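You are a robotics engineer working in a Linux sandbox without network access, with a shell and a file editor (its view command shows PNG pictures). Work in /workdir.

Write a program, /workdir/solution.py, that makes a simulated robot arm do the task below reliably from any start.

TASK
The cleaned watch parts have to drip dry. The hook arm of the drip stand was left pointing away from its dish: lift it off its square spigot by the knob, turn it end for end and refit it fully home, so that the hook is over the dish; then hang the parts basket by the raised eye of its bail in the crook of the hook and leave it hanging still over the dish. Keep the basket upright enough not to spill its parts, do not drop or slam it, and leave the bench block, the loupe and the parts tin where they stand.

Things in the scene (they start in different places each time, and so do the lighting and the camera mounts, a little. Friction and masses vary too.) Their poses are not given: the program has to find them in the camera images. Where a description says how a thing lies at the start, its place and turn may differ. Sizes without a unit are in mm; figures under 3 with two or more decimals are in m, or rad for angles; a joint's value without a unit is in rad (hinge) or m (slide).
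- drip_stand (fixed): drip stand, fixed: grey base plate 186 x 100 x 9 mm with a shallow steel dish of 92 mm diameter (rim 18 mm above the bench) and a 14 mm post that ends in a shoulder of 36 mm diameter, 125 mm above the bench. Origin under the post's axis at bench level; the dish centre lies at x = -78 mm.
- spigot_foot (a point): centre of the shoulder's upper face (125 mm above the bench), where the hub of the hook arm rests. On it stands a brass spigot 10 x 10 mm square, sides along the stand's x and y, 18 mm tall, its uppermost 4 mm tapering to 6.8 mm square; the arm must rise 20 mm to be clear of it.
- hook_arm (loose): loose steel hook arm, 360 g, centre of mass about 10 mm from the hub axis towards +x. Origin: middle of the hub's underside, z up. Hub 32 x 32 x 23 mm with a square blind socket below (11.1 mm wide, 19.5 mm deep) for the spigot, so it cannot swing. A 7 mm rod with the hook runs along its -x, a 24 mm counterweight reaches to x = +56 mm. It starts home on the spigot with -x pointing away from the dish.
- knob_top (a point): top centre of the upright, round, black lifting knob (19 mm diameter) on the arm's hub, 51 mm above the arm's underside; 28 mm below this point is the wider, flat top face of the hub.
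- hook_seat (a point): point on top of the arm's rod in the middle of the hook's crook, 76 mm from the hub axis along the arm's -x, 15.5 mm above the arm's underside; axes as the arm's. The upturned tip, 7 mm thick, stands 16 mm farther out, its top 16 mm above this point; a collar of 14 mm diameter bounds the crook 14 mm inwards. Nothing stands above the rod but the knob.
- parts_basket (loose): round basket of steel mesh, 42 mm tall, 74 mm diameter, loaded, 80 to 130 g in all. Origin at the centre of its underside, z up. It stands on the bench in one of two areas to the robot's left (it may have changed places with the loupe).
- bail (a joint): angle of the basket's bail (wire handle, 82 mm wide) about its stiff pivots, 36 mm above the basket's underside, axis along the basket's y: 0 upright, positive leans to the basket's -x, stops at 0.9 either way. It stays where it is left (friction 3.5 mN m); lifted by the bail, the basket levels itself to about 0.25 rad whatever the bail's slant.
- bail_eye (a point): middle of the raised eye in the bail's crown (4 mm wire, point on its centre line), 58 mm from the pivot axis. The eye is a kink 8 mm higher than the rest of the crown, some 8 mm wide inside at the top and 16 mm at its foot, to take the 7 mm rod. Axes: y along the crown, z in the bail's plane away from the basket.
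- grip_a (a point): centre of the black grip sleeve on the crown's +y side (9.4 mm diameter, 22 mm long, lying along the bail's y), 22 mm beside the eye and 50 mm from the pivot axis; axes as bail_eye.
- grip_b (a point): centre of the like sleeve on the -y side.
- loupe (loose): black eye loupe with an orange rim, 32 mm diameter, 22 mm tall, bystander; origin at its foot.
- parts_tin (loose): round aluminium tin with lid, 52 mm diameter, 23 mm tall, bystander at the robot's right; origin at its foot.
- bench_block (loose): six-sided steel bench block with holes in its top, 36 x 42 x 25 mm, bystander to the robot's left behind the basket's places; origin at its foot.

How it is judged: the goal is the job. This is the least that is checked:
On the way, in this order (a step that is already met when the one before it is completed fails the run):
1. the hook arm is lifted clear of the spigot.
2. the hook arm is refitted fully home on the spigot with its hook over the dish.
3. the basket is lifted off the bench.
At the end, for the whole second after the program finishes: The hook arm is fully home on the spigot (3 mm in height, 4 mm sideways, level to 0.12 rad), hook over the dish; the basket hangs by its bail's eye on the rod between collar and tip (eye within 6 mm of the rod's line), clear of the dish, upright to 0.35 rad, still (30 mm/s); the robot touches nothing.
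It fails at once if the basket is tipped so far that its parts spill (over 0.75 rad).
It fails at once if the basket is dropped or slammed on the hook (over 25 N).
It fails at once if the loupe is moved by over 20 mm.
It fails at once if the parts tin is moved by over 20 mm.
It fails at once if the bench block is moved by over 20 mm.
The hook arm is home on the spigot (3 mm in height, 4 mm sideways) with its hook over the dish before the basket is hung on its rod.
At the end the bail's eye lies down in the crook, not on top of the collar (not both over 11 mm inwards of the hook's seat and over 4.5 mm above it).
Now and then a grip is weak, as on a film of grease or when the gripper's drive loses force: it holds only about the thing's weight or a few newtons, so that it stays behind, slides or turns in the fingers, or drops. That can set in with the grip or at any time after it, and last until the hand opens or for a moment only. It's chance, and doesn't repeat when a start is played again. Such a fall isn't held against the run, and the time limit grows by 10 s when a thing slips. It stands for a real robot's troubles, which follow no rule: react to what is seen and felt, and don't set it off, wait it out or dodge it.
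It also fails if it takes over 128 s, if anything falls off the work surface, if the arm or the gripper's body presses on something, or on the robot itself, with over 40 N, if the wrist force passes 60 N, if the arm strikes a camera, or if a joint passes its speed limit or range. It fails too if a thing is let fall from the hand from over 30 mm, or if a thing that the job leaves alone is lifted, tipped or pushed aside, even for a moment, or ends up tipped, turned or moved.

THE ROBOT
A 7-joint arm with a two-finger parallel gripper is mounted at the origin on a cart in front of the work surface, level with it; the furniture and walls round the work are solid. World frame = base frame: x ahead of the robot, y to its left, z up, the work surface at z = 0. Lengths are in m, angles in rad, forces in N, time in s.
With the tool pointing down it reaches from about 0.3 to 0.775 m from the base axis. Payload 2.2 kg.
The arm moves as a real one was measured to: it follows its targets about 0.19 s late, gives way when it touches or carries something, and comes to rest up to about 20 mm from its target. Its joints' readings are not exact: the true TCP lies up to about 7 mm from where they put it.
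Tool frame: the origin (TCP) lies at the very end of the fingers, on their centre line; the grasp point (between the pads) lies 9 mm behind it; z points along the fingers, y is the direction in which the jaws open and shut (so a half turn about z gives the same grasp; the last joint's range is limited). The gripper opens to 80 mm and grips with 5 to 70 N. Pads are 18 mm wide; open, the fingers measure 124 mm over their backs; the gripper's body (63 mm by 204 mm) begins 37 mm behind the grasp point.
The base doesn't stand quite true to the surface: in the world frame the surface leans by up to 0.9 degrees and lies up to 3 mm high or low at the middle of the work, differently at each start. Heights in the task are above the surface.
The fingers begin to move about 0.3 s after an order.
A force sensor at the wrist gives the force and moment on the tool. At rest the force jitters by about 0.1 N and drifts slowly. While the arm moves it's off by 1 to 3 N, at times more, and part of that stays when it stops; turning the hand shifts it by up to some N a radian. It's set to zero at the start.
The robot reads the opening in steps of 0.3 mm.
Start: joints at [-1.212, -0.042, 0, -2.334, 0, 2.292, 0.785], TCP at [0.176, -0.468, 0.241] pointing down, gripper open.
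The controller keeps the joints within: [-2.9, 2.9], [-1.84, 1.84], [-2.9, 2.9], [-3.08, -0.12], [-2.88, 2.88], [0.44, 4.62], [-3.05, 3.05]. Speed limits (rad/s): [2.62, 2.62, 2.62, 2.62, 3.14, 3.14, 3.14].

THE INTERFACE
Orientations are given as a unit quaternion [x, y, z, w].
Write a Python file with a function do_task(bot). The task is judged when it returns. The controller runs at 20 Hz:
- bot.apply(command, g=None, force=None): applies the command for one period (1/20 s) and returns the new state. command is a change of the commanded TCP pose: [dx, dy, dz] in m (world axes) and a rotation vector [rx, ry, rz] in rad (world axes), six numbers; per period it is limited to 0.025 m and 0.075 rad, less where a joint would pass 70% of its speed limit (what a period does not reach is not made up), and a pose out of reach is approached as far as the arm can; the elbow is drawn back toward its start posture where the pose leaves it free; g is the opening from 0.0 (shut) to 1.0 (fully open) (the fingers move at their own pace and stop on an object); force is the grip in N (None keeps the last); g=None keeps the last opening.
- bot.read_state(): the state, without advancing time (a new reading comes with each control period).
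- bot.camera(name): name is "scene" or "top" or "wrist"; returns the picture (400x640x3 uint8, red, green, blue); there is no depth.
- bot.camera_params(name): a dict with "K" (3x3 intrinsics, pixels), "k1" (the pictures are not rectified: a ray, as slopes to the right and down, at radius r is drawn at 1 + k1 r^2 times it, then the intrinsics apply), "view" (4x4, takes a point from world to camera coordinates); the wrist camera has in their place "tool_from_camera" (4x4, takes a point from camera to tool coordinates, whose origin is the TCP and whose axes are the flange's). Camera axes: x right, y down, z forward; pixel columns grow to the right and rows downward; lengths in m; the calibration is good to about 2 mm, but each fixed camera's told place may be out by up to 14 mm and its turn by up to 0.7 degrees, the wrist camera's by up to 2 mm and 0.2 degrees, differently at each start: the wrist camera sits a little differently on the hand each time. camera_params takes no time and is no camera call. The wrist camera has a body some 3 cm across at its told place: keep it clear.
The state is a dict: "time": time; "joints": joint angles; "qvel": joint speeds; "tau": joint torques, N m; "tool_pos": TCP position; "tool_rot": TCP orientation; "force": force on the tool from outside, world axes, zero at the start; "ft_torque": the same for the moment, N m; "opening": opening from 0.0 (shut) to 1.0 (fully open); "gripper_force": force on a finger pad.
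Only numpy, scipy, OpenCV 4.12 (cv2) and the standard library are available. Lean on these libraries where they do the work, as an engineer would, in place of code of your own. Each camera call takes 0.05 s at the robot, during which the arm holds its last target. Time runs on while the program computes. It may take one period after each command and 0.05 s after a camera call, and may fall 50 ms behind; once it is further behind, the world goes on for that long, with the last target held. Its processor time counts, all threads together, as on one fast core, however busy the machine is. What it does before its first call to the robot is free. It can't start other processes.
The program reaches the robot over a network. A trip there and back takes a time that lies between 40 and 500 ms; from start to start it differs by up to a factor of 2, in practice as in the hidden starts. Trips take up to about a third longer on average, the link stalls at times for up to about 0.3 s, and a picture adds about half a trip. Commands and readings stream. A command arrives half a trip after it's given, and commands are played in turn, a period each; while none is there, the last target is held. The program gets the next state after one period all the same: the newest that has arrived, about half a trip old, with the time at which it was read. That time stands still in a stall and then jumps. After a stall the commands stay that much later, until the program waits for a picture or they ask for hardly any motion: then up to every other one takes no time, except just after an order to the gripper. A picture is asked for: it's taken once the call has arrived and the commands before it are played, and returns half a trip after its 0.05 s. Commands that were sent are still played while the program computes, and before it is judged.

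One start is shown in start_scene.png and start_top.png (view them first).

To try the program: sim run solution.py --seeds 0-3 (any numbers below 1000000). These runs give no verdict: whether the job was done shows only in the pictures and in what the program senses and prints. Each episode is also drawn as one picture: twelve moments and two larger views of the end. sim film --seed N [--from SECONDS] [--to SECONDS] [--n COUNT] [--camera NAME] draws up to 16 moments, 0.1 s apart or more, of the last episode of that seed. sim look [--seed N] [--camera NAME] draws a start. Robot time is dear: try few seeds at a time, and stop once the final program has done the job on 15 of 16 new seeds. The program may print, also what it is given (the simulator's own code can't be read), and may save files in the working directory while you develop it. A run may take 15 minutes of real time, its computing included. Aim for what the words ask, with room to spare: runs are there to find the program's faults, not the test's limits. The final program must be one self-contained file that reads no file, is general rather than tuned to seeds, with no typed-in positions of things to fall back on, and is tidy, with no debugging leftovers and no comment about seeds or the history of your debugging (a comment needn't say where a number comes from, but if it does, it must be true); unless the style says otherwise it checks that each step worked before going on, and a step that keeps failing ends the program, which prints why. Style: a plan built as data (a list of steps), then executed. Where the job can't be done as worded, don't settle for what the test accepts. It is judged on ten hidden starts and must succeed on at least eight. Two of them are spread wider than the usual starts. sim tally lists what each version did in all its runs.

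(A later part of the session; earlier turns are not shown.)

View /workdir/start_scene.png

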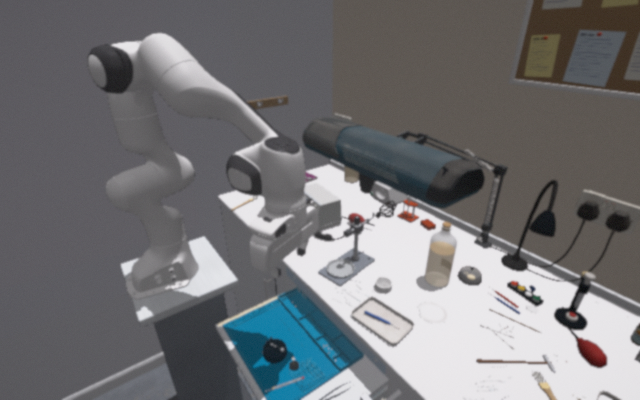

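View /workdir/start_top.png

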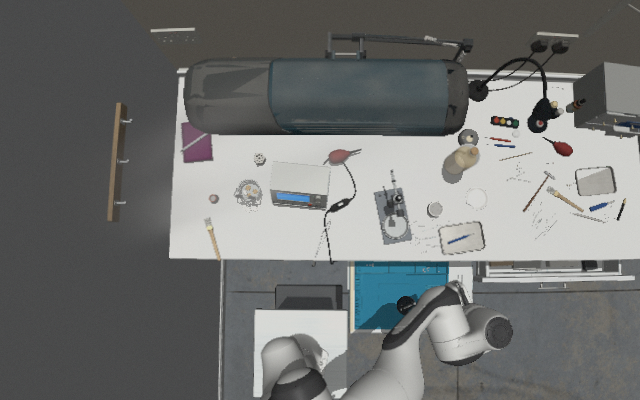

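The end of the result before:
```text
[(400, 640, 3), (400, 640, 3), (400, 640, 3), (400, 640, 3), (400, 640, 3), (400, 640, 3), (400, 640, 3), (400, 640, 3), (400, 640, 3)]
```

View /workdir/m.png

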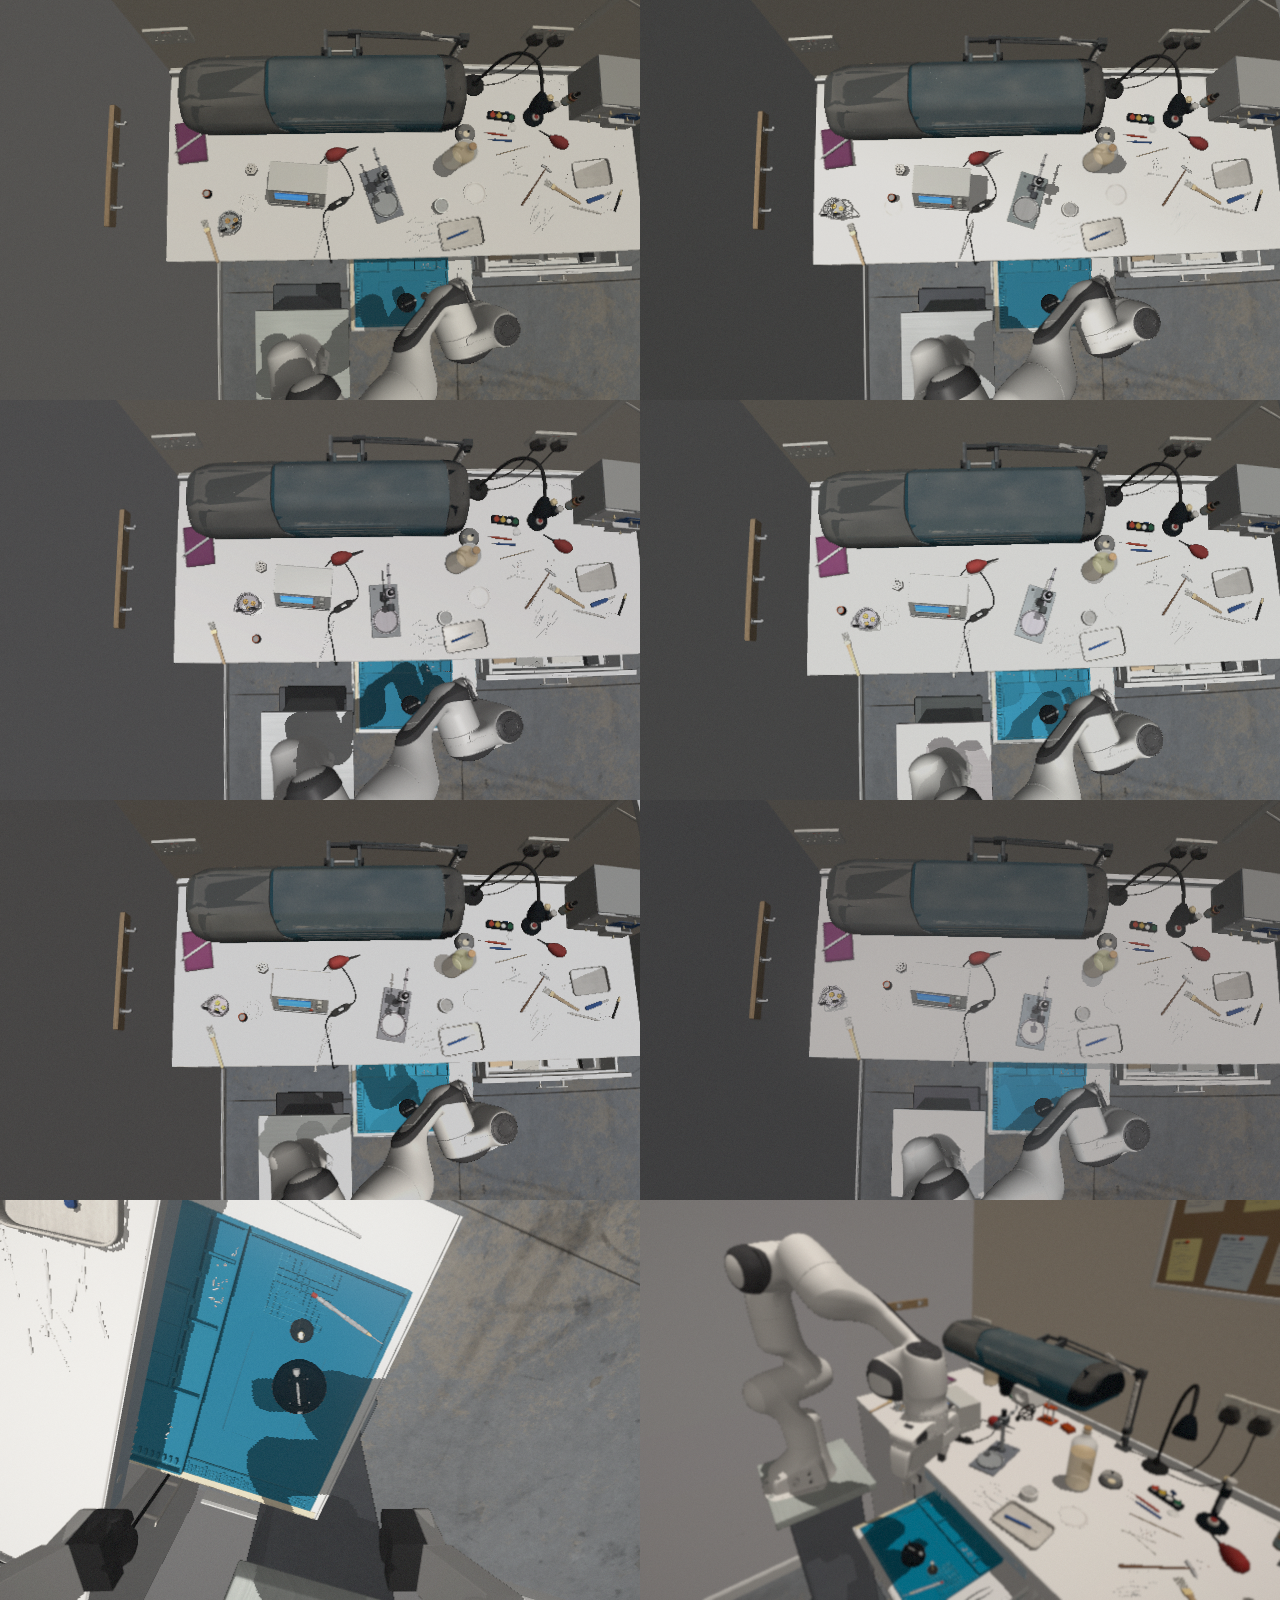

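```bash
cd /workdir; mkdir -p d; cat > p0.py <<'E'
import numpy as np, pickle, cv2, os
def do_task(bot):
    np.set_printoptions(precision=4,suppress=True)
    P={n:bot.camera_params(n) for n in ("scene","top","wrist")}
    for n in P: print(n,P[n])
    print(bot.read_state())
    I={}
    for n in P:
        I[n]=bot.camera(n); print(bot.read_state()['time'])
    for i in range(10): print(bot.apply(np.zeros(6))['time'])
    pickle.dump((P,I),open('d/p0_%d.pkl'%len(os.listdir('d')),'wb'))
E
time sim run p0.py --seeds 1; ls d pics
```

```text
seed 1: ran (3.73 s)
  peaks (forces smoothed over 0.04 s; joint_speed as a share of its limit): {'wrist_N': 0.06, 'joint_speed': 0.0}
  printed:
    scene {'K': array([[348.0785,   0.    , 316.63  ],
           [  0.    , 348.0785, 202.2405],
           [  0.    ,   0.    ,   1.    ]]), 'k1': -0.002524752989751506, 'view': array([[ 0.8165, -0.5772, -0.0136, -0.4761],
           [-0.2745, -0.3673, -0.8887,  0.2411],
           [ 0.5079,  0.7293, -0.4584,  1.1525],
           [ 0.    ,  0.    ,  0.    ,  1.    ]])}
    top {'K': array([[412.0545,   0.    , 319.2131],
           [  0.    , 412.0545, 200.3985],
           [  0.    ,   0.    ,   1.    ]]), 'k1': -0.09544544849380443, 'view': array([[-0.0189, -0.9998,  0.0004, -0.0404],
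           [-0.9951,  0.0188, -0.097 ,  0.5111],
           [ 0.097 , -0.0022, -0.9953,  1.3781],
           [ 0.    ,  0.    ,  0.    ,  1.    ]])}
    wrist {'K': array([[352.4185,   0.    , 314.1262],
           [  0.    , 352.4185, 196.514 ],
           [  0.    ,   0.    ,   1.    ]]), 'k1': -0.005653979675138216, 'tool_from_camera': array([[-0.0006, -0.9301, -0.3674,  0.0808],
           [ 1.    , -0.0006,  0.0001,  0.0179],
           [-0.0004, -0.3674,  0.9301, -0.0915],
           [ 0.    ,  0.    ,  0.    ,  1.    ]])}
    {'time': 0.0, 'joints': array([-1.2121, -0.0342,  0.0001, -2.3336,  0.    ,  2.2924,  0.7854]), 'qvel': array([-0.0029, -0.0003,  0.0035,  0.0033,  0.0025,  0.0024,  0.001 ]), 'tau': array([  0.2876, -27.8663,   0.3469,  21.381 ,   0.5044,   2.5019,
            -0.046 ]), 'tool_pos': array([ 0.1754, -0.4677,  0.2377]), 'tool_rot': array([ 0.8219, -0.5696, -0.0029, -0.002 ]), 'force': array([0., 0., 0.]), 'ft_torque': array([ 0.0029, -0.0066,  0.002 ]), 'gripper_force': 0.0, 'opening': 1.0014906832298136}
    0.3917
    0.9333
    1.55
    1.6
    1.6667
    1.7083
    1.7583
    1.8167
    1.8667
    1.9
    1.95
    2.0
    2.0333
seed 1 drawn, picture: /workdir/pics/film_1_1.png
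1 run
d:
p0_0.pkl

pics:
film_1_1.png
look_1.png
look_2.png
look_3.png
look_4.png
look_5.png
look_6.png
look_7.png
look_8.png
look_9.png

real	0m22.165s
user	0m0.022s
sys	0m0.011s
```

```bash
cd /workdir; cat > t.py <<'E'
import pickle,cv2,numpy as np
P,I=pickle.load(open('d/p0_0.pkl','rb'))
a=cv2.resize(I['top'][30:290,150:530,::-1],None,fx=3,fy=3,interpolation=cv2.INTER_CUBIC)
b=cv2.resize(I['scene'][90:350,190:570,::-1],None,fx=3,fy=3,interpolation=cv2.INTER_CUBIC)
cv2.imwrite('m.png',np.vstack([a,b]))
E
python3 t.py
```

View /workdir/m.png

View /workdir/pics/film_1_1.png

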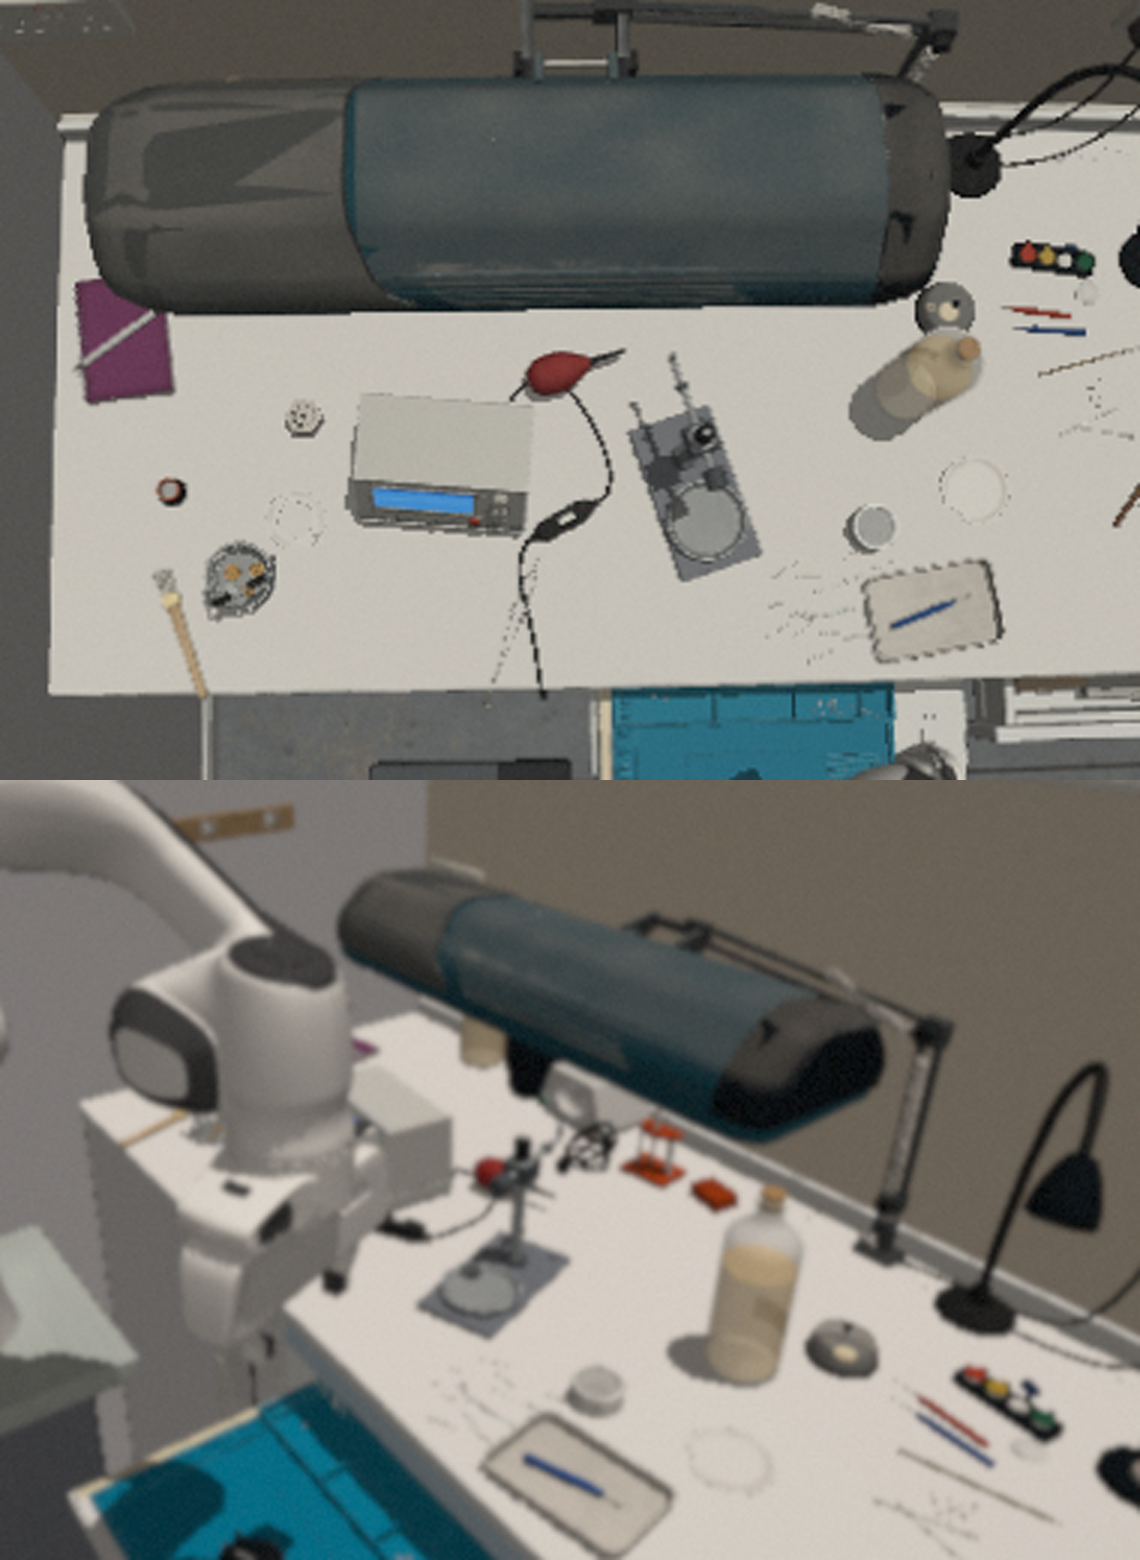

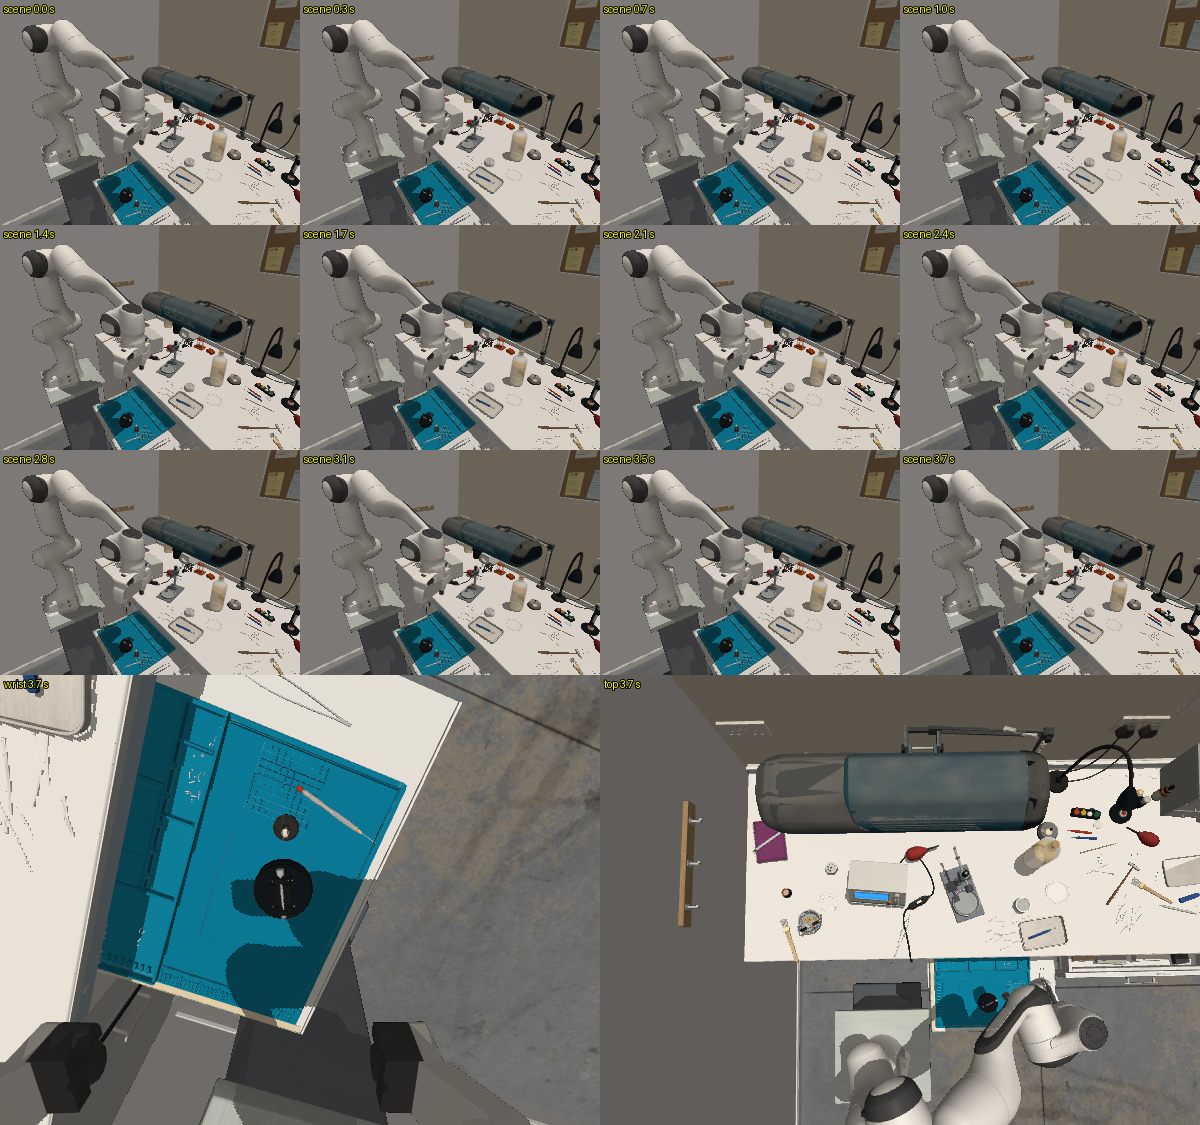

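```bash
cd /workdir; cat > t.py <<'E'
import pickle,cv2,numpy as np
np.set_printoptions(precision=3,suppress=True)
P,I=pickle.load(open('d/p0_0.pkl','rb'))
def ray(n,u):
    p=P[n];x=cv2.undistortPoints(np.array([[u]],float),p['K'],np.array([p['k1'],0,0,0]))[0,0]
    T=np.linalg.inv(p['view']);d=T[:3,:3]@np.r_[x,1];return T[:3,3],d/np.linalg.norm(d)
t=lambda x,y:ray('top',(150+x/3,30+y/3)); s=lambda x,y:ray('scene',(190+x/3,90+(y-780)/3))
def tri(*r):
    A=sum(np.eye(3)-np.outer(d,d) for o,d in r);b=sum((np.eye(3)-np.outer(d,d))@o for o,d in r);return np.linalg.solve(A,b)
def pl(r,z): return r[0]+r[1]*(z-r[0][2])/r[1][2]
print('cams',t(0,0)[0],s(0,0)[0])
print('lamp front right',tri(t(873,303),s(712,1110)))
print('lamp front left',tri(t(385,311),s(440,1000)))
print('bottle top',tri(t(968,347),s(774,1192)))
print('knob',tri(t(705,434),s(522,1141)))
print('box back right',tri(t(533,405),s(451,1118)))
for u in [(360,394),(352,480),(527,492)]: print(pl(t(*u),.1))
for u in [(348,522),(524,537),(240,580),(170,490),(303,418),(50,692),(600,688),(870,527),(165,575)]: print(u,pl(t(*u),.0))
E
python3 t.py
```

```text
cams [ 0.374 -0.047  1.421] [-0.13  -1.027  0.736]
lamp front right [ 0.699 -0.424  0.235]
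lamp front left [0.712 0.06  0.207]
bottle top [ 0.661 -0.532  0.201]
knob [ 0.583 -0.262  0.166]
box back right [ 0.625 -0.085  0.11 ]
[0.634 0.108 0.1  ]
[0.54  0.117 0.1  ]
[ 0.523 -0.071  0.1  ]
(348, 522) [0.504 0.135 0.   ]
(524, 537) [ 0.482 -0.068  0.   ]
(240, 580) [0.439 0.26  0.   ]
(170, 490) [0.545 0.343 0.   ]
(303, 418) [0.627 0.187 0.   ]
(50, 692) [0.313 0.483 0.   ]
(600, 688) [ 0.308 -0.152  0.   ]
(870, 527) [ 0.486 -0.471  0.   ]
(165, 575) [0.446 0.348 0.   ]
```

```bash
cd /workdir; cat > p1.py <<'E'
import numpy as np, pickle, cv2, os
from scipy.spatial.transform import Rotation as Rot
def down(yaw): return Rot.from_euler('z',yaw)*Rot.from_euler('x',np.pi)
def do_task(bot):
    np.set_printoptions(precision=4,suppress=True)
    P={n:bot.camera_params(n) for n in ("scene","top","wrist")}
    s=bot.read_state(); C=[s['tool_pos'].copy(),Rot.from_quat(s['tool_rot'])]; L=[];S=[]
    def step(p,R,g=None):
        s=bot.apply(np.r_[p-C[0],(R*C[1].inv()).as_rotvec()],g); C[:]=p.copy(),R; L.append((p.copy(),R.as_quat(),s))
    def move(p,R,T,w=1.,g=None):
        p=np.array(p);p0,R0=C;rv=(R*R0.inv()).as_rotvec();n=int(T*20)
        for i in range(1,n+1):
            u=i/n;u=u*u*(3-2*u);step(p0+u*(p-p0),Rot.from_rotvec(rv*u)*R0,g)
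        for i in range(int(w*20)): step(p,R)
    def shot(n='wrist'):
        im=bot.camera(n);S.append((n,im,bot.read_state()))
    shot('top');shot('scene')
    move([.48,-.26,.28],down(-1.57),2.5);shot()
    move([.55,-.26,.22],down(-1.57),1.5);shot();shot('scene')
    for ax in range(3):
        for sg in (1,-1):
            for i in range(40):
                d=np.zeros(3);d[ax]=sg*.0003;step(C[0]+d,C[1])
            move(C[0],C[1],0,1)
    move([.55,-.26,.22],down(0),2);shot()
    move([.55,-.26,.22],down(1.57),2);shot();shot('scene')
    move([.47,.28,.22],down(1.57),3);shot()
    move([.47,.28,.22],down(0),2);shot()
    move([.44,.27,.15],down(0),1.5,g=.4);shot()
    move([.44,.27,.15],down(-1),1.5,g=.12);shot();shot('scene')
    pickle.dump((P,S,L),open('d/p1_%d.pkl'%int(P['top']['K'][0,0]*1000),'wb'))
E
time sim run p1.py --seeds 1; ls d
cat > t.py <<'E'
import pickle,cv2,numpy as np,glob
from scipy.spatial.transform import Rotation as Rot
np.set_printoptions(precision=2,suppress=True,linewidth=200)
P,S,L=pickle.load(open(glob.glob('d/p1_*')[0],'rb'))
I=[s[1][...,::-1] for s in S[1:]]
cv2.imwrite('m.png',np.vstack([np.hstack(I[i:i+3]) for i in range(0,12,3)]))
for i,(p,q,s) in enumerate(L):
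    if i%5==4: print(i,'%.2f'%s['time'],p*1e3,(s['tool_pos']-p)*1e3,(Rot.from_quat(s['tool_rot'])*Rot.from_quat(q).inv()).as_rotvec()*1e3,s['force'])
E
python3 t.py
```

View /workdir/m.png

```text
seed 1: ran (51.16 s)
  peaks (forces smoothed over 0.04 s; joint_speed as a share of its limit): {'wrist_N': 0.58, 'joint_speed': 0.37}
seed 1 drawn, picture: /workdir/pics/film_2_1.png
1 run
p0_0.pkl
p1_412054.pkl
4 1.24 [ 183.95 -461.92  238.89] [-8.53 -5.82 -1.18] [ 0.19  0.04 10.02] [ 0.04 -0.03  0.06]
9 1.47 [ 207.09 -446.14  242.1 ] [-31.68 -21.61  -4.4 ] [ 0.72  0.13 37.23] [0.05 0.12 0.08]
14 1.73 [ 241.21 -422.87  246.84] [-62.62 -43.67  -9.14] [ 1.44  0.44 80.74] [-0.54  0.1  -0.18]
19 1.98 [ 282.63 -394.62  252.59] [-83.15 -63.38 -14.85] [  1.9    1.74 112.46] [-0.43  0.16  0.18]
24 2.24 [ 327.71 -363.87  258.85] [-89.72 -73.61 -18.38] [ -2.58   2.75 128.17] [ 1.24  0.56 -0.78]
29 2.49 [ 372.79 -333.12  265.11] [-93.1  -76.21 -18.5 ] [ -8.07   3.64 135.76] [0.4  0.38 0.04]
34 2.72 [ 414.21 -304.87  270.86] [-95.7  -73.96 -19.57] [-10.99   3.11 138.99] [ 0.55 -0.9   0.74]
39 2.99 [ 448.32 -281.61  275.6 ] [-86.82 -61.32 -17.74] [-15.45   2.24 122.77] [-1.11 -0.31 -0.34]
44 3.24 [ 471.47 -265.82  278.82] [-70.   -44.93 -10.3 ] [-19.79  -3.89  99.02] [-0.12  0.7  -0.93]
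49 3.50 [ 480. -260.  280.] [-41.8  -24.12  -6.04] [-13.1  -11.11  63.15] [-0.7   0.13 -0.15]
54 3.73 [ 480. -260.  280.] [-16.95  -7.69  -3.66] [ -4.85 -14.68  32.98] [ 0.19  0.31 -0.28]
59 3.99 [ 480. -260.  280.] [-2.29  1.45 -2.65] [ -1.52 -14.63  18.97] [-0.5   0.21 -0.04]
64 4.23 [ 480. -260.  280.] [-1.11  0.69 -2.88] [ -0.51 -14.08  15.76] [-0.25 -0.37 -0.17]
69 4.47 [ 480. -260.  280.] [-1.45 -0.03 -2.85] [ -0.98 -13.71  14.36] [-0.43 -0.09  0.01]
74 5.34 [ 485.19 -260.    275.56] [-6.5   0.1   1.53] [ -2.01 -13.06  14.82] [-0.45 -0.08  0.09]
79 5.61 [ 498.15 -260.    264.44] [-19.48   0.06  12.64] [ -2.03 -13.04  14.76] [-0.5  -0.09  0.12]
84 5.85 [ 515. -260.  250.] [-34.49   0.79  25.52] [ -0.22 -11.6   15.86] [-0.6  -0.15  0.18]
89 6.10 [ 531.85 -260.    235.56] [-43.73   2.6   32.7 ] [ 4.48 -3.29 15.61] [-0.66  0.08  0.36]
94 6.36 [ 544.81 -260.    224.44] [-42.55   4.04  30.42] [10.62  8.53 15.46] [-0.6   0.18 -0.23]
99 6.60 [ 550. -260.  220.] [-31.73   3.99  20.42] [12.54 10.78 15.53] [-0.49 -0.06 -0.43]
104 6.84 [ 550. -260.  220.] [-17.67   3.71   8.11] [13.84 11.78 15.56] [-0.35  0.32 -0.93]
109 7.11 [ 550. -260.  220.] [-7.78  3.23 -0.5 ] [15.33 13.32 15.95] [-0.4   0.4   0.08]
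114 7.30 [ 550. -260.  220.] [-6.01  2.29 -1.59] [13.88 13.87 15.92] [-0.43 -0.43 -0.17]
119 7.61 [ 550. -260.  220.] [-5.71  1.51 -1.1 ] [10.29 14.21 15.57] [-0.5  -0.09 -0.02]
124 9.07 [ 551.5 -260.   220. ] [-7.35  1.02 -1.25] [ 5.51 16.69 15.69] [-0.44 -0.04  0.16]
129 9.32 [ 553. -260.  220.] [-8.82  0.98 -1.2 ] [ 5.33 16.65 15.69] [-0.41 -0.03  0.08]
134 9.55 [ 554.5 -260.   220. ] [-9.7   0.92 -0.62] [ 3.42 16.05 16.29] [-0.27  0.08  0.2 ]
139 9.82 [ 556. -260.  220.] [-9.92  0.91 -0.31] [ 1.38 15.38 17.43] [-0.29 -0.11  0.32]
144 10.01 [ 557.5 -260.   220. ] [-10.29   0.68  -0.45] [ 0.09 15.12 18.05] [-0.39 -0.12  0.01]
149 10.32 [ 559. -260.  220.] [-9.73  0.35 -0.61] [-2.04 14.43 19.24] [-0.15 -0.32  0.14]
154 10.56 [ 560.5 -260.   220. ] [-9.73  0.11 -0.68] [-3.55 13.81 20.11] [-0.38 -0.21 -0.16]
159 10.77 [ 562. -260.  220.] [-9.9  -0.08 -0.74] [-4.8  13.22 20.88] [-0.4  -0.09 -0.07]
164 11.03 [ 562. -260.  220.] [-8.27 -0.33 -0.82] [-6.29 12.47 21.79] [-0.45 -0.15  0.11]
169 11.32 [ 562. -260.  220.] [-6.38 -0.59 -0.92] [-7.89 11.55 22.81] [-0.34  0.19  0.17]
174 11.55 [ 562. -260.  220.] [-5.71 -0.79 -1.11] [-8.84 11.61 23.1 ] [-0.23 -0.22  0.17]
179 11.81 [ 562. -260.  220.] [-5.71 -0.98 -1.11] [-9.75 11.97 22.98] [-0.38 -0.14  0.01]
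184 12.04 [ 560.5 -260.   220. ] [-4.21 -1.01 -1.11] [-10.15  12.15  22.71] [-0.2  -0.26  0.08]
189 12.32 [ 559. -260.  220.] [-2.7  -1.   -1.12] [-10.25  12.23  22.12] [-0.23 -0.18  0.04]
194 12.56 [ 557.5 -260.   220. ] [-1.36 -1.31 -1.13] [-10.38  12.33  21.12] [-0.22 -0.16  0.22]
199 12.82 [ 556. -260.  220.] [-0.14 -1.91 -1.14] [-10.54  12.45  19.63] [-0.32 -0.05  0.2 ]
204 13.01 [ 554.5 -260.   220. ] [ 1.17 -2.3  -1.15] [-10.66  12.52  18.65] [-0.35 -0.27  0.24]
209 13.30 [ 553. -260.  220.] [ 2.38 -2.9  -1.16] [-10.84  12.65  17.23] [-0.28  0.1   0.26]
214 13.57 [ 551.5 -260.   220. ] [ 3.62 -3.46 -1.17] [-11.01  12.75  15.97] [-0.23 -0.09  0.24]
219 13.82 [ 550. -260.  220.] [ 4.86 -4.01 -1.17] [-11.17  12.85  14.78] [-0.12 -0.03 -0.2 ]
224 14.05 [ 550. -260.  220.] [ 4.4  -4.38 -1.46] [-11.03  13.52  13.78] [-0.2  -0.13  0.16]
229 14.31 [ 550. -260.  220.] [ 3.42 -4.6  -2.35] [-10.33  15.44  12.68] [-0.29 -0.08  0.14]
234 14.54 [ 550. -260.  220.] [ 3.07 -4.67 -2.68] [-10.08  16.14  12.16] [-0.32 -0.04  0.09]
239 14.79 [ 550. -260.  220.] [ 3.1  -4.59 -2.68] [-10.1   16.16  12.16] [-0.25 -0.13  0.05]
244 15.06 [ 550.  -258.5  220. ] [ 3.1  -6.1  -2.68] [-10.14  16.18  11.98] [-0.21 -0.04 -0.01]
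249 15.30 [ 550. -257.  220.] [ 3.11 -7.57 -2.68] [-10.15  16.19  11.9 ] [-0.43 -0.05 -0.02]
254 15.53 [ 550.  -255.5  220. ] [ 3.31 -8.19 -2.9 ] [-9.72 16.54 13.08] [-0.3  -0.08  0.04]
259 15.82 [ 550. -254.  220.] [ 3.63 -8.03 -3.38] [-8.99 17.36 15.45] [-0.33 -0.06 -0.15]
264 16.06 [ 550.  -252.5  220. ] [ 3.84 -8.32 -3.74] [-8.43 17.99 17.13] [-0.44 -0.49 -0.16]
269 16.32 [ 550. -251.  220.] [ 4.07 -8.5  -4.13] [-7.81 18.67 18.96] [-0.16 -0.06  0.14]
274 16.57 [ 550.  -249.5  220. ] [ 4.3  -8.74 -4.5 ] [-7.23 19.31 20.73] [-0.24 -0.15 -0.  ]
279 16.81 [ 550. -248.  220.] [ 4.5  -9.03 -4.84] [-6.67 19.92 22.41] [-0.4  -0.15  0.07]
284 17.04 [ 550. -248.  220.] [ 4.57 -7.7  -4.96] [-6.28 20.42 23.63] [-0.39 -0.37  0.01]
289 17.32 [ 550. -248.  220.] [ 4.5  -6.02 -4.86] [-6.13 20.92 23.77] [-0.21 -0.32 -0.13]
294 17.57 [ 550. -248.  220.] [ 4.4  -5.39 -4.76] [-6.06 21.06 23.9 ] [-0.27 -0.22  0.05]
299 17.82 [ 550. -248.  220.] [ 4.29 -5.55 -4.77] [-6.06 21.13 23.47] [-0.3  -0.18 -0.07]
304 18.07 [ 550.  -249.5  220. ] [ 4.3  -4.02 -4.78] [-6.08 21.14 23.41] [-0.24 -0.08  0.09]
309 18.32 [ 550. -251.  220.] [ 4.3  -2.53 -4.78] [-6.11 21.16 23.31] [-0.2  -0.09 -0.  ]
314 18.57 [ 550.  -252.5  220. ] [ 3.9  -1.91 -4.78] [-6.52 21.37 21.81] [-0.37 -0.18  0.01]
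319 18.80 [ 550. -254.  220.] [ 3.44 -1.4  -4.78] [-6.95 21.6  20.09] [-0.19 -0.2   0.03]
324 19.06 [ 550.  -255.5  220. ] [ 2.99 -0.86 -4.79] [-7.39 21.83 18.44] [-0.28 -0.26 -0.14]
329 19.32 [ 550. -257.  220.] [ 2.5  -0.43 -4.79] [-7.89 22.08 16.61] [-0.01 -0.28  0.04]
334 19.57 [ 550.  -258.5  220. ] [ 2.03  0.07 -4.79] [-8.35 22.32 14.89] [-0.19 -0.21 -0.03]
339 19.81 [ 550. -260.  220.] [ 1.58  0.61 -4.79] [-8.8  22.55 13.25] [-0.12 -0.4   0.04]
344 20.05 [ 550. -260.  220.] [ 1.13 -0.34 -4.79] [-9.23 22.77 11.63] [-0.42 -0.09  0.  ]
349 20.32 [ 550. -260.  220.] [ 0.63 -1.39 -4.79] [-9.72 23.02  9.82] [-0.26 -0.12 -0.04]
354 20.57 [ 550. -260.  220.] [ 0.5  -1.67 -4.79] [-9.86 23.09  9.34] [-0.26 -0.11 -0.04]
359 20.82 [ 550. -260.  220.] [ 0.5  -1.68 -4.79] [-9.86 23.09  9.33] [-0.21 -0.04  0.06]
364 21.04 [ 550.  -260.   221.5] [ 0.5  -1.67 -6.29] [-9.86 23.09  9.34] [-0.32 -0.08  0.02]
369 21.30 [ 550. -260.  223.] [ 0.5  -1.67 -7.79] [-9.85 23.09  9.33] [-0.27 -0.09  0.03]
374 21.57 [ 550.  -260.   224.5] [ 0.5  -1.68 -9.26] [-9.88 23.05  9.34] [-0.3  -0.19 -0.  ]
379 21.81 [ 550. -260.  226.] [ 0.65 -1.75 -9.9 ] [-10.48  21.78   9.33] [-0.21 -0.08  0.25]
384 22.06 [ 550.  -260.   227.5] [  0.88  -1.86 -10.06] [-11.42  19.79   9.3 ] [-0.18 -0.21 -0.09]
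389 22.27 [ 550. -260.  229.] [  1.08  -1.94 -10.44] [-12.22  18.12   9.28] [ 0.04 -0.12  0.11]
394 22.51 [ 550.  -260.   230.5] [  1.29  -2.05 -10.64] [-13.13  16.21   9.26] [-0.31 -0.3   0.14]
399 22.82 [ 550. -260.  232.] [  1.57  -2.18 -10.49] [-14.29  13.77   9.23] [-0.2  -0.11  0.15]
404 23.05 [ 550. -260.  232.] [ 1.77 -2.27 -9.25] [-15.17  11.93   9.22] [-0.32  0.06 -0.08]
409 23.27 [ 550. -260.  232.] [ 1.97 -2.37 -8.04] [-16.01  10.16   9.2 ] [-0.37 -0.04  0.12]
414 23.56 [ 550. -260.  232.] [ 2.1  -2.43 -7.24] [-16.58   8.97   9.19] [-0.3  -0.07  0.1 ]
419 23.82 [ 550. -260.  232.] [ 2.1  -2.43 -7.24] [-16.58   8.97   9.19] [-0.33 -0.07  0.14]
424 24.07 [ 550.  -260.   230.5] [ 2.1  -2.43 -5.74] [-16.58   8.97   9.19] [-0.19 -0.02  0.06]
429 24.30 [ 550. -260.  229.] [ 2.1  -2.43 -4.24] [-16.58   8.97   9.19] [-0.17 -0.11  0.18]
434 24.55 [ 550.  -260.   227.5] [ 2.1  -2.43 -2.74] [-16.58   8.97   9.19] [-0.18 -0.02  0.03]
439 24.80 [ 550. -260.  226.] [ 2.1  -2.43 -1.24] [-16.58   8.97   9.19] [-0.24 -0.03  0.01]
444 25.06 [ 550.  -260.   224.5] [ 2.1  -2.43  0.26] [-16.58   8.97   9.19] [-0.27 -0.01  0.01]
449 25.29 [ 550. -260.  223.] [ 2.1  -2.42  1.76] [-16.58   8.97   9.19] [-0.14 -0.07  0.05]
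454 25.56 [ 550.  -260.   221.5] [ 2.1  -2.43  3.26] [-16.58   8.97   9.19] [-0.19 -0.09  0.05]
459 25.82 [ 550. -260.  220.] [ 1.74 -2.26  4.18] [-16.05  10.07   9.2 ] [-0.36  0.03  0.13]
464 26.06 [ 550. -260.  220.] [ 1.31 -2.06  2.83] [-15.02  12.25   9.22] [ 0.25 -0.27  0.14]
469 26.31 [ 550. -260.  220.] [ 0.99 -1.91  1.4 ] [-13.98  14.44   9.25] [-0.02 -0.22 -0.07]
474 26.51 [ 550. -260.  220.] [ 0.89 -1.86  0.81] [-13.56  15.31   9.25] [-0.3  -0.14  0.05]
479 26.80 [ 550. -260.  220.] [ 0.89 -1.86  0.8 ] [-13.55  15.33   9.26] [-0.29 -0.3   0.17]
484 27.06 [ 550. -260.  220.] [ 0.89 -1.86  0.8 ] [-14.06  14.86 -58.21] [-0.24 -0.13  0.17]
489 27.29 [ 550. -260.  220.] [ 0.89 -1.86  0.8 ] [ -15.36   13.59 -236.05] [-0.17 -0.17  0.12]
494 27.57 [ 550. -260.  220.] [ 0.89 -1.86  0.8 ] [ -16.82   11.95 -449.39] [-0.25 -0.15  0.19]
499 27.79 [ 550. -260.  220.] [ 0.96 -1.71  0.8 ] [ -17.1    10.59 -603.57] [-0.74 -0.4   0.75]
504 28.05 [ 550. -260.  220.] [ 1.15 -1.32  0.84] [ -10.87    9.36 -654.25] [ 0.26  0.39 -0.03]
509 28.29 [ 550. -260.  220.] [ 1.21 -1.15  0.94] [  -3.37    8.39 -638.09] [ 0.67 -0.2   0.14]
514 28.57 [ 550. -260.  220.] [ 1.44 -0.55  1.11] [   5.03    6.81 -500.66] [0.32 0.16 0.21]
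519 28.78 [ 550. -260.  220.] [ 1.57 -0.21  1.28] [   9.85    4.92 -343.71] [1.28 1.33 0.97]
524 29.04 [ 550. -260.  220.] [1.67 0.03 1.41] [  11.49    3.2  -143.69] [ 1.05  1.2  -0.12]
529 29.29 [ 550. -260.  220.] [1.72 0.12 1.44] [ 11.92   2.39 -36.15] [0.31 1.06 0.14]
534 29.56 [ 550. -260.  220.] [1.72 0.12 1.44] [ 11.95   2.28 -17.44] [0.77 1.37 0.27]
539 29.81 [ 550. -260.  220.] [1.71 0.12 1.44] [ 11.96   2.28 -15.33] [0.47 1.34 0.27]
544 30.67 [ 550. -260.  220.] [ 1.3  -0.63  1.21] [  8.72   4.4  -80.95] [0.64 1.54 0.17]
549 30.93 [ 550. -260.  220.] [ 1.27 -0.7   1.21] [   8.24    5.21 -257.86] [0.67 1.46 0.14]
554 31.18 [ 550. -260.  220.] [ 1.24 -0.76  1.19] [   7.4     6.16 -462.9 ] [0.66 1.67 0.16]
559 31.43 [ 550. -260.  220.] [ 1.24 -0.75  1.19] [   6.98    6.73 -611.8 ] [0.28 1.46 1.32]
564 31.68 [ 550. -260.  220.] [ 1.25 -0.74  1.19] [   6.79    6.99 -682.07] [ 0.45  1.54 -0.66]
569 31.93 [ 550. -260.  220.] [ 1.55 -0.12  1.25] [  11.14    6.32 -658.57] [ 0.08  1.77 -0.22]
574 32.18 [ 550. -260.  220.] [1.59 0.07 1.02] [  17.15    5.   -539.25] [-0.69  2.25  0.07]
579 32.42 [ 550. -260.  220.] [1.62 0.23 0.73] [  18.47    3.48 -350.73] [-0.85  2.85 -0.54]
584 32.68 [ 550. -260.  220.] [1.69 0.44 0.49] [  18.35    1.99 -139.89] [-1.06  2.08  0.26]
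589 32.92 [ 550. -260.  220.] [1.69 0.49 0.39] [ 18.28   1.29 -38.4 ] [-0.87  2.17  0.71]
594 33.16 [ 550. -260.  220.] [1.69 0.49 0.39] [ 18.29   1.11 -18.25] [-1.21  2.2   0.39]
599 33.43 [ 550. -260.  220.] [1.49 0.1  0.33] [ 17.68   1.47 -15.41] [-1.23  2.28  0.38]
604 34.89 [ 548.43 -249.38  220.  ] [  2.54 -11.36  -0.29] [ 11.12   5.62 -12.67] [-1.1   2.1   0.31]
609 35.16 [ 544.07 -220.    220.  ] [  6.9  -40.72  -0.3 ] [ 11.06   5.65 -12.64] [-1.13  1.98  0.35]
614 35.39 [ 537.5  -175.62  220.  ] [ 14.51 -80.83  -1.34] [11.06  8.24 -5.37] [-0.68  2.24  0.23]
619 35.66 [ 529.26 -120.    220.  ] [  22.53 -111.92   -6.58] [16.54 23.07 18.04] [-0.7   1.19  0.37]
624 35.91 [519.91 -56.87 220.  ] [  28.04 -134.55   -6.28] [15.11 26.77 20.4 ] [-1.48  2.23  1.26]
629 36.16 [510.  10. 220.] [  30.87 -146.08   -5.2 ] [14.16 27.75 20.58] [-1.31  2.74 -0.87]
634 36.41 [500.09  76.88 220.  ] [  31.19 -148.8    -4.62] [12.52 28.8  20.84] [-0.1   0.42  0.38]
639 36.66 [490.74 140.   220.  ] [  29.31 -143.99   -3.93] [ 9.62 28.99 20.88] [-1.44  2.08  0.85]
644 36.89 [482.5  195.63 220.  ] [  26.5  -136.21   -3.22] [ 5.82 27.96 20.85] [-2.03  1.98  0.12]
649 37.12 [475.93 240.   220.  ] [  21.8  -120.3    -2.66] [ 3.64 25.8  19.89] [-1.25  1.6  -0.65]
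654 37.38 [471.57 269.38 220.  ] [ 10.54 -93.33  -1.76] [ 3.45 21.44 16.94] [-0.61  4.09  0.77]
659 37.66 [470. 280. 220.] [  0.74 -53.06   1.48] [10.17 13.55 13.2 ] [-0.55  2.43  0.44]
664 37.90 [470. 280. 220.] [ -3.37 -20.44   0.64] [14.04 10.55 13.39] [-1.1   2.37  0.69]
669 38.16 [470. 280. 220.] [-4.62 -2.84 -0.87] [17.69 10.59 14.97] [-1.46  2.78  0.2 ]
674 38.39 [470. 280. 220.] [-2.9  -3.01 -1.35] [16.24  9.62 12.77] [-1.    1.94  0.49]
679 38.65 [470. 280. 220.] [-2.21 -3.71 -1.48] [13.63  8.18 11.64] [-1.    2.32  0.33]
684 39.50 [470. 280. 220.] [-1.79 -3.84 -1.81] [ 8.78  5.37 79.68] [-1.18  2.24  0.41]
689 39.74 [470. 280. 220.] [-1.72 -3.95 -1.81] [  9.12   4.53 257.3 ] [-1.2   2.44  0.49]
694 40.01 [470. 280. 220.] [-1.26 -4.61 -1.96] [  7.29   3.15 450.04] [-1.32  1.98 -0.23]
699 40.23 [470. 280. 220.] [-1.5  -4.09 -2.11] [  5.31   2.24 624.1 ] [-0.87  3.27  0.59]
704 40.50 [470. 280. 220.] [-1.23 -4.41 -2.23] [  2.68   1.7  711.51] [-0.48  2.26 -0.01]
709 40.74 [470. 280. 220.] [-1.37 -4.1  -2.38] [ -0.44   1.39 702.06] [-0.08  2.59 -0.37]
714 41.00 [470. 280. 220.] [-1.35 -4.06 -2.51] [ -3.61   0.79 581.05] [0.53 2.59 0.81]
719 41.23 [470. 280. 220.] [-1.25 -4.18 -2.59] [ -6.01  -0.26 395.47] [ 0.38  1.34 -0.05]
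724 41.50 [470. 280. 220.] [-1.12 -4.39 -2.65] [ -7.94  -1.81 165.94] [0.88 1.05 0.36]
729 41.73 [470. 280. 220.] [-0.94 -4.7  -2.68] [-8.93 -2.82 50.85] [0.18 1.74 0.5 ]
734 41.99 [470. 280. 220.] [-0.63 -5.21 -2.69] [-9.47 -3.24 24.03] [0.47 1.63 0.29]
739 42.19 [470. 280. 220.] [-0.5  -5.42 -2.68] [-9.77 -3.43 22.28] [0.52 1.4  0.4 ]
744 43.14 [467.78 279.26 214.81] [ 1.76 -4.71  2.5 ] [-10.6   -3.91  22.22] [0.45 1.47 0.32]
749 43.38 [462.22 277.41 201.85] [ 7.32 -2.87 15.46] [-10.61  -3.91  22.2 ] [0.37 1.42 0.33]
754 43.66 [455. 275. 185.] [14.21 -0.25 31.47] [-11.53  -2.67  22.35] [0.66 1.14 0.79]
759 43.91 [447.78 272.59 168.15] [17.74  1.53 38.32] [-15.39   4.87  22.4 ] [0.49 0.93 0.81]
764 44.17 [442.22 270.74 155.19] [17.02  1.55 34.9 ] [-15.47   6.83  22.35] [0.56 1.37 0.62]
769 44.41 [440. 270. 150.] [12.11  0.04 23.72] [-14.63   7.28  22.15] [0.51 1.48 0.26]
774 44.65 [440. 270. 150.] [ 5.84 -1.99  9.54] [-14.32   8.37  21.95] [ 0.46  1.58 -0.06]
779 44.88 [440. 270. 150.] [ 2.51 -3.2   2.  ] [-14.61   9.46  21.85] [0.6  1.   0.08]
784 45.16 [440. 270. 150.] [ 2.13 -3.49  0.99] [-14.93   9.43  21.74] [0.54 1.3  0.61]
789 45.39 [440. 270. 150.] [ 2.18 -3.53  0.99] [-15.14   9.24  21.72] [0.56 1.33 0.42]
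794 46.18 [440. 270. 150.] [ 2.2  -3.56  0.99] [-15.3    9.5   95.93] [0.52 1.29 0.37]
799 46.48 [440. 270. 150.] [ 2.22 -3.59  0.98] [-14.45  10.88 279.37] [0.44 1.44 0.59]
804 46.70 [440. 270. 150.] [ 2.29 -3.71  0.98] [-14.19  12.09 476.09] [ 0.8   1.1  -0.11]
809 46.98 [440. 270. 150.] [ 2.16 -3.51  0.96] [-16.52  11.88 546.62] [-0.2   1.37  1.03]
814 47.23 [440. 270. 150.] [ 2.02 -3.27  0.98] [-18.98  10.86 511.02] [0.24 1.17 1.22]
819 47.48 [440. 270. 150.] [ 2.   -3.22  1.02] [-20.59   8.89 357.44] [0.84 0.38 0.75]
824 47.73 [440. 270. 150.] [ 2.03 -3.24  1.07] [-21.58   6.51 155.29] [0.14 0.83 0.53]
829 47.98 [440. 270. 150.] [ 2.08 -3.31  1.09] [-21.32   5.6   43.31] [0.49 0.28 0.35]
834 48.22 [440. 270. 150.] [ 2.07 -3.28  1.09] [-20.81   5.73  25.24] [0.59 0.22 0.42]
839 48.48 [440. 270. 150.] [ 2.07 -3.29  1.09] [-20.81   5.72  23.36] [0.38 0.19 0.53]

real	0m44.481s
user	0m0.026s
sys	0m0.004s
```

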